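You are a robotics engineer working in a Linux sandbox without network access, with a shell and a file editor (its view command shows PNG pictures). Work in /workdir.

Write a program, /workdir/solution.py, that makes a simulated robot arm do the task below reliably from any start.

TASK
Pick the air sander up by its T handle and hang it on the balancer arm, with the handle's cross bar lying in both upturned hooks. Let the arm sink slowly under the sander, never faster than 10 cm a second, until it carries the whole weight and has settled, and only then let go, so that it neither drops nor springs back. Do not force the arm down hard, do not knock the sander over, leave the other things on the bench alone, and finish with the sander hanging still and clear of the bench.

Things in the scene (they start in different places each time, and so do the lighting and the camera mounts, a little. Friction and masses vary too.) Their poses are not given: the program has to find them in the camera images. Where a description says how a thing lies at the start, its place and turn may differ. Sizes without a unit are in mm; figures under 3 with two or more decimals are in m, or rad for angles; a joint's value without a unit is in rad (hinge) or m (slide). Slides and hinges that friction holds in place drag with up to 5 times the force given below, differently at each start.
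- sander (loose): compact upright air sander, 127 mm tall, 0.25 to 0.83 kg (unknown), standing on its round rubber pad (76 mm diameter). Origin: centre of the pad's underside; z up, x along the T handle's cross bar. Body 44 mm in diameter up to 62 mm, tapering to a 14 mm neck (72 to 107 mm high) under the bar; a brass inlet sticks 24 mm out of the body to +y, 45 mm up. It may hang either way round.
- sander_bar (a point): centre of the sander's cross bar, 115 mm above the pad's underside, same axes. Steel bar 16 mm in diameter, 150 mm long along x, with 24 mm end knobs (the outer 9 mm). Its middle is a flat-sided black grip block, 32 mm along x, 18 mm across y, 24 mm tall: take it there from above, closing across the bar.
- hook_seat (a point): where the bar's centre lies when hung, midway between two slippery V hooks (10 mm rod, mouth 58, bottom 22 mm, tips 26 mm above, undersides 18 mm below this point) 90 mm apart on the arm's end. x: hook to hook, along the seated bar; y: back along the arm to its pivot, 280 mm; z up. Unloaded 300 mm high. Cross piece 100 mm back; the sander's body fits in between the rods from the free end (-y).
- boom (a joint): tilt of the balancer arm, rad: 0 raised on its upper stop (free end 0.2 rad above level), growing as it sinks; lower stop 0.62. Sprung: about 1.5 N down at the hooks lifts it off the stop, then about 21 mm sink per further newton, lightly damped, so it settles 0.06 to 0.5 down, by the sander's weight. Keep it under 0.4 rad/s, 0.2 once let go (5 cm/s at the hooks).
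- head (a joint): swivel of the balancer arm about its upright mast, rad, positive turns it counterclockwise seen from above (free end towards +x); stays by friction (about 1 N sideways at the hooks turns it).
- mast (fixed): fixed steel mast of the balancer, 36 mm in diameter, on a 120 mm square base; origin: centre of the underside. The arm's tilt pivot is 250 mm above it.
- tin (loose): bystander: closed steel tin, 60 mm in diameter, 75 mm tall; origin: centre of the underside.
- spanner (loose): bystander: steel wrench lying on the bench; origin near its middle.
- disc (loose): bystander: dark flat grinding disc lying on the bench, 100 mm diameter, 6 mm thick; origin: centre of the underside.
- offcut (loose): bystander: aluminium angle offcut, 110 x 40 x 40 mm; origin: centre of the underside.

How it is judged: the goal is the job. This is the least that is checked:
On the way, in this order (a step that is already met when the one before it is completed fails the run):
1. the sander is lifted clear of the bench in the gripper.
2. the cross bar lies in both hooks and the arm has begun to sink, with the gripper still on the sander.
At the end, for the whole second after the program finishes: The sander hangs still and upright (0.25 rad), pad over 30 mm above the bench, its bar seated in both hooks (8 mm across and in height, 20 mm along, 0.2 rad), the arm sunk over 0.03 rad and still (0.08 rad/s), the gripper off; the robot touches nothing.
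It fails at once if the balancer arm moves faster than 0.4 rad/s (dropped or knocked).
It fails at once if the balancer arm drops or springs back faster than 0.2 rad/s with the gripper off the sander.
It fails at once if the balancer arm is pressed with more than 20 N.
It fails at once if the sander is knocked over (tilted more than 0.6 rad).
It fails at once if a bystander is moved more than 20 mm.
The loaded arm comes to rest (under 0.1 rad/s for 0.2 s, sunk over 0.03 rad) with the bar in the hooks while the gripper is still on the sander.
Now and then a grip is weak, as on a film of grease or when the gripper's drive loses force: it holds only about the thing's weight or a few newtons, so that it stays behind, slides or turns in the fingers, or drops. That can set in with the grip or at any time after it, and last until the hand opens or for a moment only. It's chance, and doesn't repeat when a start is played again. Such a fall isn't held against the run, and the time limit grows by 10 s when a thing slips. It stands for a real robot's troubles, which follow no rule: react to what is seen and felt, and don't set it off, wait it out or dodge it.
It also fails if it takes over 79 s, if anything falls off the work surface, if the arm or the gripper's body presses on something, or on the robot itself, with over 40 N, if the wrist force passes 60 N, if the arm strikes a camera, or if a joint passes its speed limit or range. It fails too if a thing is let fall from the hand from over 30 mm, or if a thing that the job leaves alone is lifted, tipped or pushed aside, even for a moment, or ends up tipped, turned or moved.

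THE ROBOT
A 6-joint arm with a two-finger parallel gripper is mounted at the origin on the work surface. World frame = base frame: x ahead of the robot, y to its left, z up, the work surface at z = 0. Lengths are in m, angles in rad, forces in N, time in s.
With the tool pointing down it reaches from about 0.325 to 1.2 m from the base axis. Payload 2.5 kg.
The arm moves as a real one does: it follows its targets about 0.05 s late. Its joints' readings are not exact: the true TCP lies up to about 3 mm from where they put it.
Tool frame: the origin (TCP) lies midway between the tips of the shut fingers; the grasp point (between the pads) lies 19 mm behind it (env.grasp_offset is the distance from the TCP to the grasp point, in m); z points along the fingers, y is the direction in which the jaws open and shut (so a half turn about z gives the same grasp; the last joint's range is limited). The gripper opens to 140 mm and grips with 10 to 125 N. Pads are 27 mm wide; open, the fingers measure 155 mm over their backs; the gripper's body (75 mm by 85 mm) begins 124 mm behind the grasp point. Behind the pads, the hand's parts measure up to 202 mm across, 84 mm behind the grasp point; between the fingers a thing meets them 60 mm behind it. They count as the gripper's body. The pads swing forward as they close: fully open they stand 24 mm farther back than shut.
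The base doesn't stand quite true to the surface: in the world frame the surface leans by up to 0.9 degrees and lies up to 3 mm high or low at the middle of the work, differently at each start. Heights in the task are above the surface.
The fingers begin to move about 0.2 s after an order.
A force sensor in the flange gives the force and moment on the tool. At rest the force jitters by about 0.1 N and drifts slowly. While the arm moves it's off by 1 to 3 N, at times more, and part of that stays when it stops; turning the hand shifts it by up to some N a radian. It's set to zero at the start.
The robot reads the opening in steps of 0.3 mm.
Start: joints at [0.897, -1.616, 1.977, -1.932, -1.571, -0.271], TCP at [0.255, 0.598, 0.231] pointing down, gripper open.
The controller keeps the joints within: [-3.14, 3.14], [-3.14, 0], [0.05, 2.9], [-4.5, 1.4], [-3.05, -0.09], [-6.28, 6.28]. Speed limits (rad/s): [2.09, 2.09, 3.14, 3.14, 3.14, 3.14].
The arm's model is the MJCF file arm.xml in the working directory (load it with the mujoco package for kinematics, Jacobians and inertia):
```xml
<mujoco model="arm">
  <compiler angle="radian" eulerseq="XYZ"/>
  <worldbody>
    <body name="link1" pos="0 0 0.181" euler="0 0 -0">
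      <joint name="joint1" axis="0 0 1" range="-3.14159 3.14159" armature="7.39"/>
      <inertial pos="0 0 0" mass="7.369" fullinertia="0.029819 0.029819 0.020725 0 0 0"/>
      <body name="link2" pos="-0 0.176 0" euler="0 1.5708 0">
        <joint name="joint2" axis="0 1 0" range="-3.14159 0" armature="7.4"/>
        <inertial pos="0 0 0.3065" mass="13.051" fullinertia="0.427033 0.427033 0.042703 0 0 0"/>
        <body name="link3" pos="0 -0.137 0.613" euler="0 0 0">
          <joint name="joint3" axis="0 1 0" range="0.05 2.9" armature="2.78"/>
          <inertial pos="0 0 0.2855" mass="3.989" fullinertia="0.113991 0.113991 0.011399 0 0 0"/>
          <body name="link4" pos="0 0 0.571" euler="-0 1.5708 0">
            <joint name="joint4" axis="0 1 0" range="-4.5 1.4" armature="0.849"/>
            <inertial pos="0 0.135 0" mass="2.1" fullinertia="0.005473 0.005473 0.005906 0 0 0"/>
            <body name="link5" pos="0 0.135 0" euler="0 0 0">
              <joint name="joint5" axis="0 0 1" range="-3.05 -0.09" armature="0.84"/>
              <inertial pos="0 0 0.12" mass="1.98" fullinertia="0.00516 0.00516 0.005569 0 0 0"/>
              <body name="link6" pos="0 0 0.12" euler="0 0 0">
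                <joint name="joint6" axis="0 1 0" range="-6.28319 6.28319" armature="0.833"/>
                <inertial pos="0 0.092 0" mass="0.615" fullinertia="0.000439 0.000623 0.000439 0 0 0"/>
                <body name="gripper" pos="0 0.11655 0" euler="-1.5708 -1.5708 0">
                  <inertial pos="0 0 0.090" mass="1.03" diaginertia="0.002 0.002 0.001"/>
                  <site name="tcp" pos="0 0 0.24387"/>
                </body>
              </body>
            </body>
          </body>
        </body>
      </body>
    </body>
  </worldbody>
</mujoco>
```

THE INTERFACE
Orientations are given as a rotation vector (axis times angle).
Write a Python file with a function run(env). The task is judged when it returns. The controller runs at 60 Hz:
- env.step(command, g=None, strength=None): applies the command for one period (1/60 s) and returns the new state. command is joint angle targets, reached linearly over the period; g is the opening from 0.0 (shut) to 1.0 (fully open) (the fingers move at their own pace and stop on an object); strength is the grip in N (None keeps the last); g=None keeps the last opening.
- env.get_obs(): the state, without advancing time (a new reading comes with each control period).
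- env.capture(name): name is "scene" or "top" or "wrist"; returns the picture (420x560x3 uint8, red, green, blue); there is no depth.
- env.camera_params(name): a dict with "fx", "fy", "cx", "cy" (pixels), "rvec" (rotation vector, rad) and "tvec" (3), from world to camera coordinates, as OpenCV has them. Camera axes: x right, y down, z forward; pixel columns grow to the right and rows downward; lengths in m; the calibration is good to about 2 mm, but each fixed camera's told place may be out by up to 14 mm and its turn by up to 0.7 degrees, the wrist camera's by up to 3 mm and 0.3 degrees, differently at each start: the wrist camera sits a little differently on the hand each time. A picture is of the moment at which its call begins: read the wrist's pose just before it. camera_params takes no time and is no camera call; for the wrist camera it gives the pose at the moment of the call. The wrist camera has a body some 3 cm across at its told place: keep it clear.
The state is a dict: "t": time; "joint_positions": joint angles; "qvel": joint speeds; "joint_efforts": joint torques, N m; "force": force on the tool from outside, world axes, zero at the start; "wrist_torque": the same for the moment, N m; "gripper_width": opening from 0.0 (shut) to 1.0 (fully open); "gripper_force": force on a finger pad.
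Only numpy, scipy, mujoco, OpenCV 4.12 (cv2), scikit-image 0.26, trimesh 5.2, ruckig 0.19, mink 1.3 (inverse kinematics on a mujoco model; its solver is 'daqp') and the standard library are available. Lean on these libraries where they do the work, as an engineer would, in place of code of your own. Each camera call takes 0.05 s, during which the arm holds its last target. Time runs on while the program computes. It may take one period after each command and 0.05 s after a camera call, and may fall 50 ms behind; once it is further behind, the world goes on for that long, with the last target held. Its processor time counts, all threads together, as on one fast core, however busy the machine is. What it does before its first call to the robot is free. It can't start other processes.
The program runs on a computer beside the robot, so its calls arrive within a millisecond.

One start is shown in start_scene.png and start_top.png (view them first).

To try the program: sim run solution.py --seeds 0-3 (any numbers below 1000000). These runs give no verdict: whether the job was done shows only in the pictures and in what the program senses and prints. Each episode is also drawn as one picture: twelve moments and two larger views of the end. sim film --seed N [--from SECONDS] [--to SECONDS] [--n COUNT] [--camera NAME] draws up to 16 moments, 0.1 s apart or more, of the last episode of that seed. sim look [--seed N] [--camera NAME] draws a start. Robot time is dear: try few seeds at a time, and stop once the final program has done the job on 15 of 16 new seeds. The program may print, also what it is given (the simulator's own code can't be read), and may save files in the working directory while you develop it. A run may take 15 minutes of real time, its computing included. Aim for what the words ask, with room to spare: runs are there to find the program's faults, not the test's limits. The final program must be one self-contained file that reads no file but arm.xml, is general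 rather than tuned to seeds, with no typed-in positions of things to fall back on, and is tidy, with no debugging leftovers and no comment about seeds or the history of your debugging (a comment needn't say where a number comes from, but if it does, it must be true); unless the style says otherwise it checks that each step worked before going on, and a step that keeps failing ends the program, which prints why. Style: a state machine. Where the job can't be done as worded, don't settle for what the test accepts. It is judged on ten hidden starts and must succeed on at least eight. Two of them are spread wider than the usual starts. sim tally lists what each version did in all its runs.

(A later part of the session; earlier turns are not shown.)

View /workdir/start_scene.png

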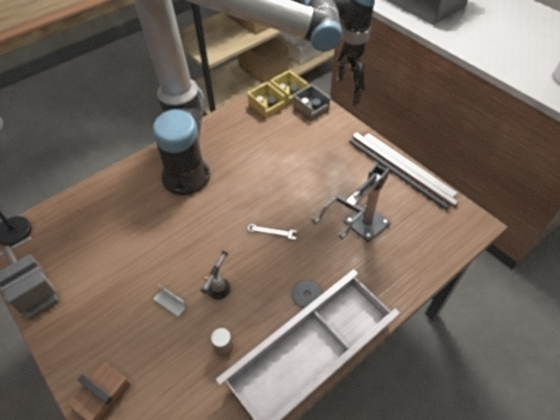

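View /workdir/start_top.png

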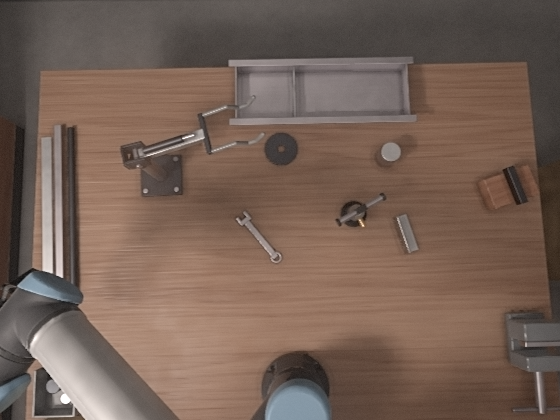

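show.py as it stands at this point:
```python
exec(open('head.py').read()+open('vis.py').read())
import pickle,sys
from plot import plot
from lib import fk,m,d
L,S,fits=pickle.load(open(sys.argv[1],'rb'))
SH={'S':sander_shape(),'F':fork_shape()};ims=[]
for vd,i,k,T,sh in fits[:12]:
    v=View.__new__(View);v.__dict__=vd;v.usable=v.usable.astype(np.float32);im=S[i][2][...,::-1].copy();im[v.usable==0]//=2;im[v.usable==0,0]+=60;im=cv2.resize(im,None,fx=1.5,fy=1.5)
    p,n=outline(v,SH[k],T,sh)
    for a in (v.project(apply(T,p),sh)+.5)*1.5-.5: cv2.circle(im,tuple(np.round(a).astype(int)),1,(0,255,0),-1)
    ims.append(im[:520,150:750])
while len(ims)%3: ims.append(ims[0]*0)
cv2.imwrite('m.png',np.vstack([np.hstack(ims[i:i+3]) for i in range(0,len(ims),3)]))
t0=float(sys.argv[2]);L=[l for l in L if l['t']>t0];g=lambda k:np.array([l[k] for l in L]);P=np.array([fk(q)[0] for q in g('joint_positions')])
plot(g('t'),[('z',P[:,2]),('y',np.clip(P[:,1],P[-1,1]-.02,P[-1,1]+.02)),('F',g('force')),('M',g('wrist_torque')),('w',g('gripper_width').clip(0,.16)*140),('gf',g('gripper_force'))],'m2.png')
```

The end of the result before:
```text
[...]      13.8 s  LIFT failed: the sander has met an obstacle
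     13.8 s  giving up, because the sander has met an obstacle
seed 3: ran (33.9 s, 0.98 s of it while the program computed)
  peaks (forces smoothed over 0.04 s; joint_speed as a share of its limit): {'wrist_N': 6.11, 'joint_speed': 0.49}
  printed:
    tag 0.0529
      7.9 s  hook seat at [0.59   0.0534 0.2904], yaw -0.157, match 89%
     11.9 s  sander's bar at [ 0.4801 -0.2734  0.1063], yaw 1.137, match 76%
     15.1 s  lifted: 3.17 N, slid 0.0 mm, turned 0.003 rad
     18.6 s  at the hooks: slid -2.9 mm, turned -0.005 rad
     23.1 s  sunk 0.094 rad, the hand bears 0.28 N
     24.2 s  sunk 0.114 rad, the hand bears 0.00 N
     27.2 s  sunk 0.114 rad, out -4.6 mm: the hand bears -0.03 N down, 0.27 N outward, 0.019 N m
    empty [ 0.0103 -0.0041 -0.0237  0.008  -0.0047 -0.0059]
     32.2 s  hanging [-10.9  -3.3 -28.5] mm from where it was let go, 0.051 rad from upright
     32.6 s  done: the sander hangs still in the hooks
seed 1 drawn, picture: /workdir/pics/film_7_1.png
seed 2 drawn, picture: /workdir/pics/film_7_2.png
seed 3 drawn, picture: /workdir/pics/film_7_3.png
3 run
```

```bash
cd /workdir; python show.py d/r0.0529.pkl 11; cp m.png m3.png; cp m2.png m4.png; python show.py d/r0.0353.pkl 11; cp m2.png m5.png;  python show.py d/r0.0783.pkl 11
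```

View /workdir/m3.png

View /workdir/m.png

View /workdir/m5.png

View /workdir/pics/film_7_3.png

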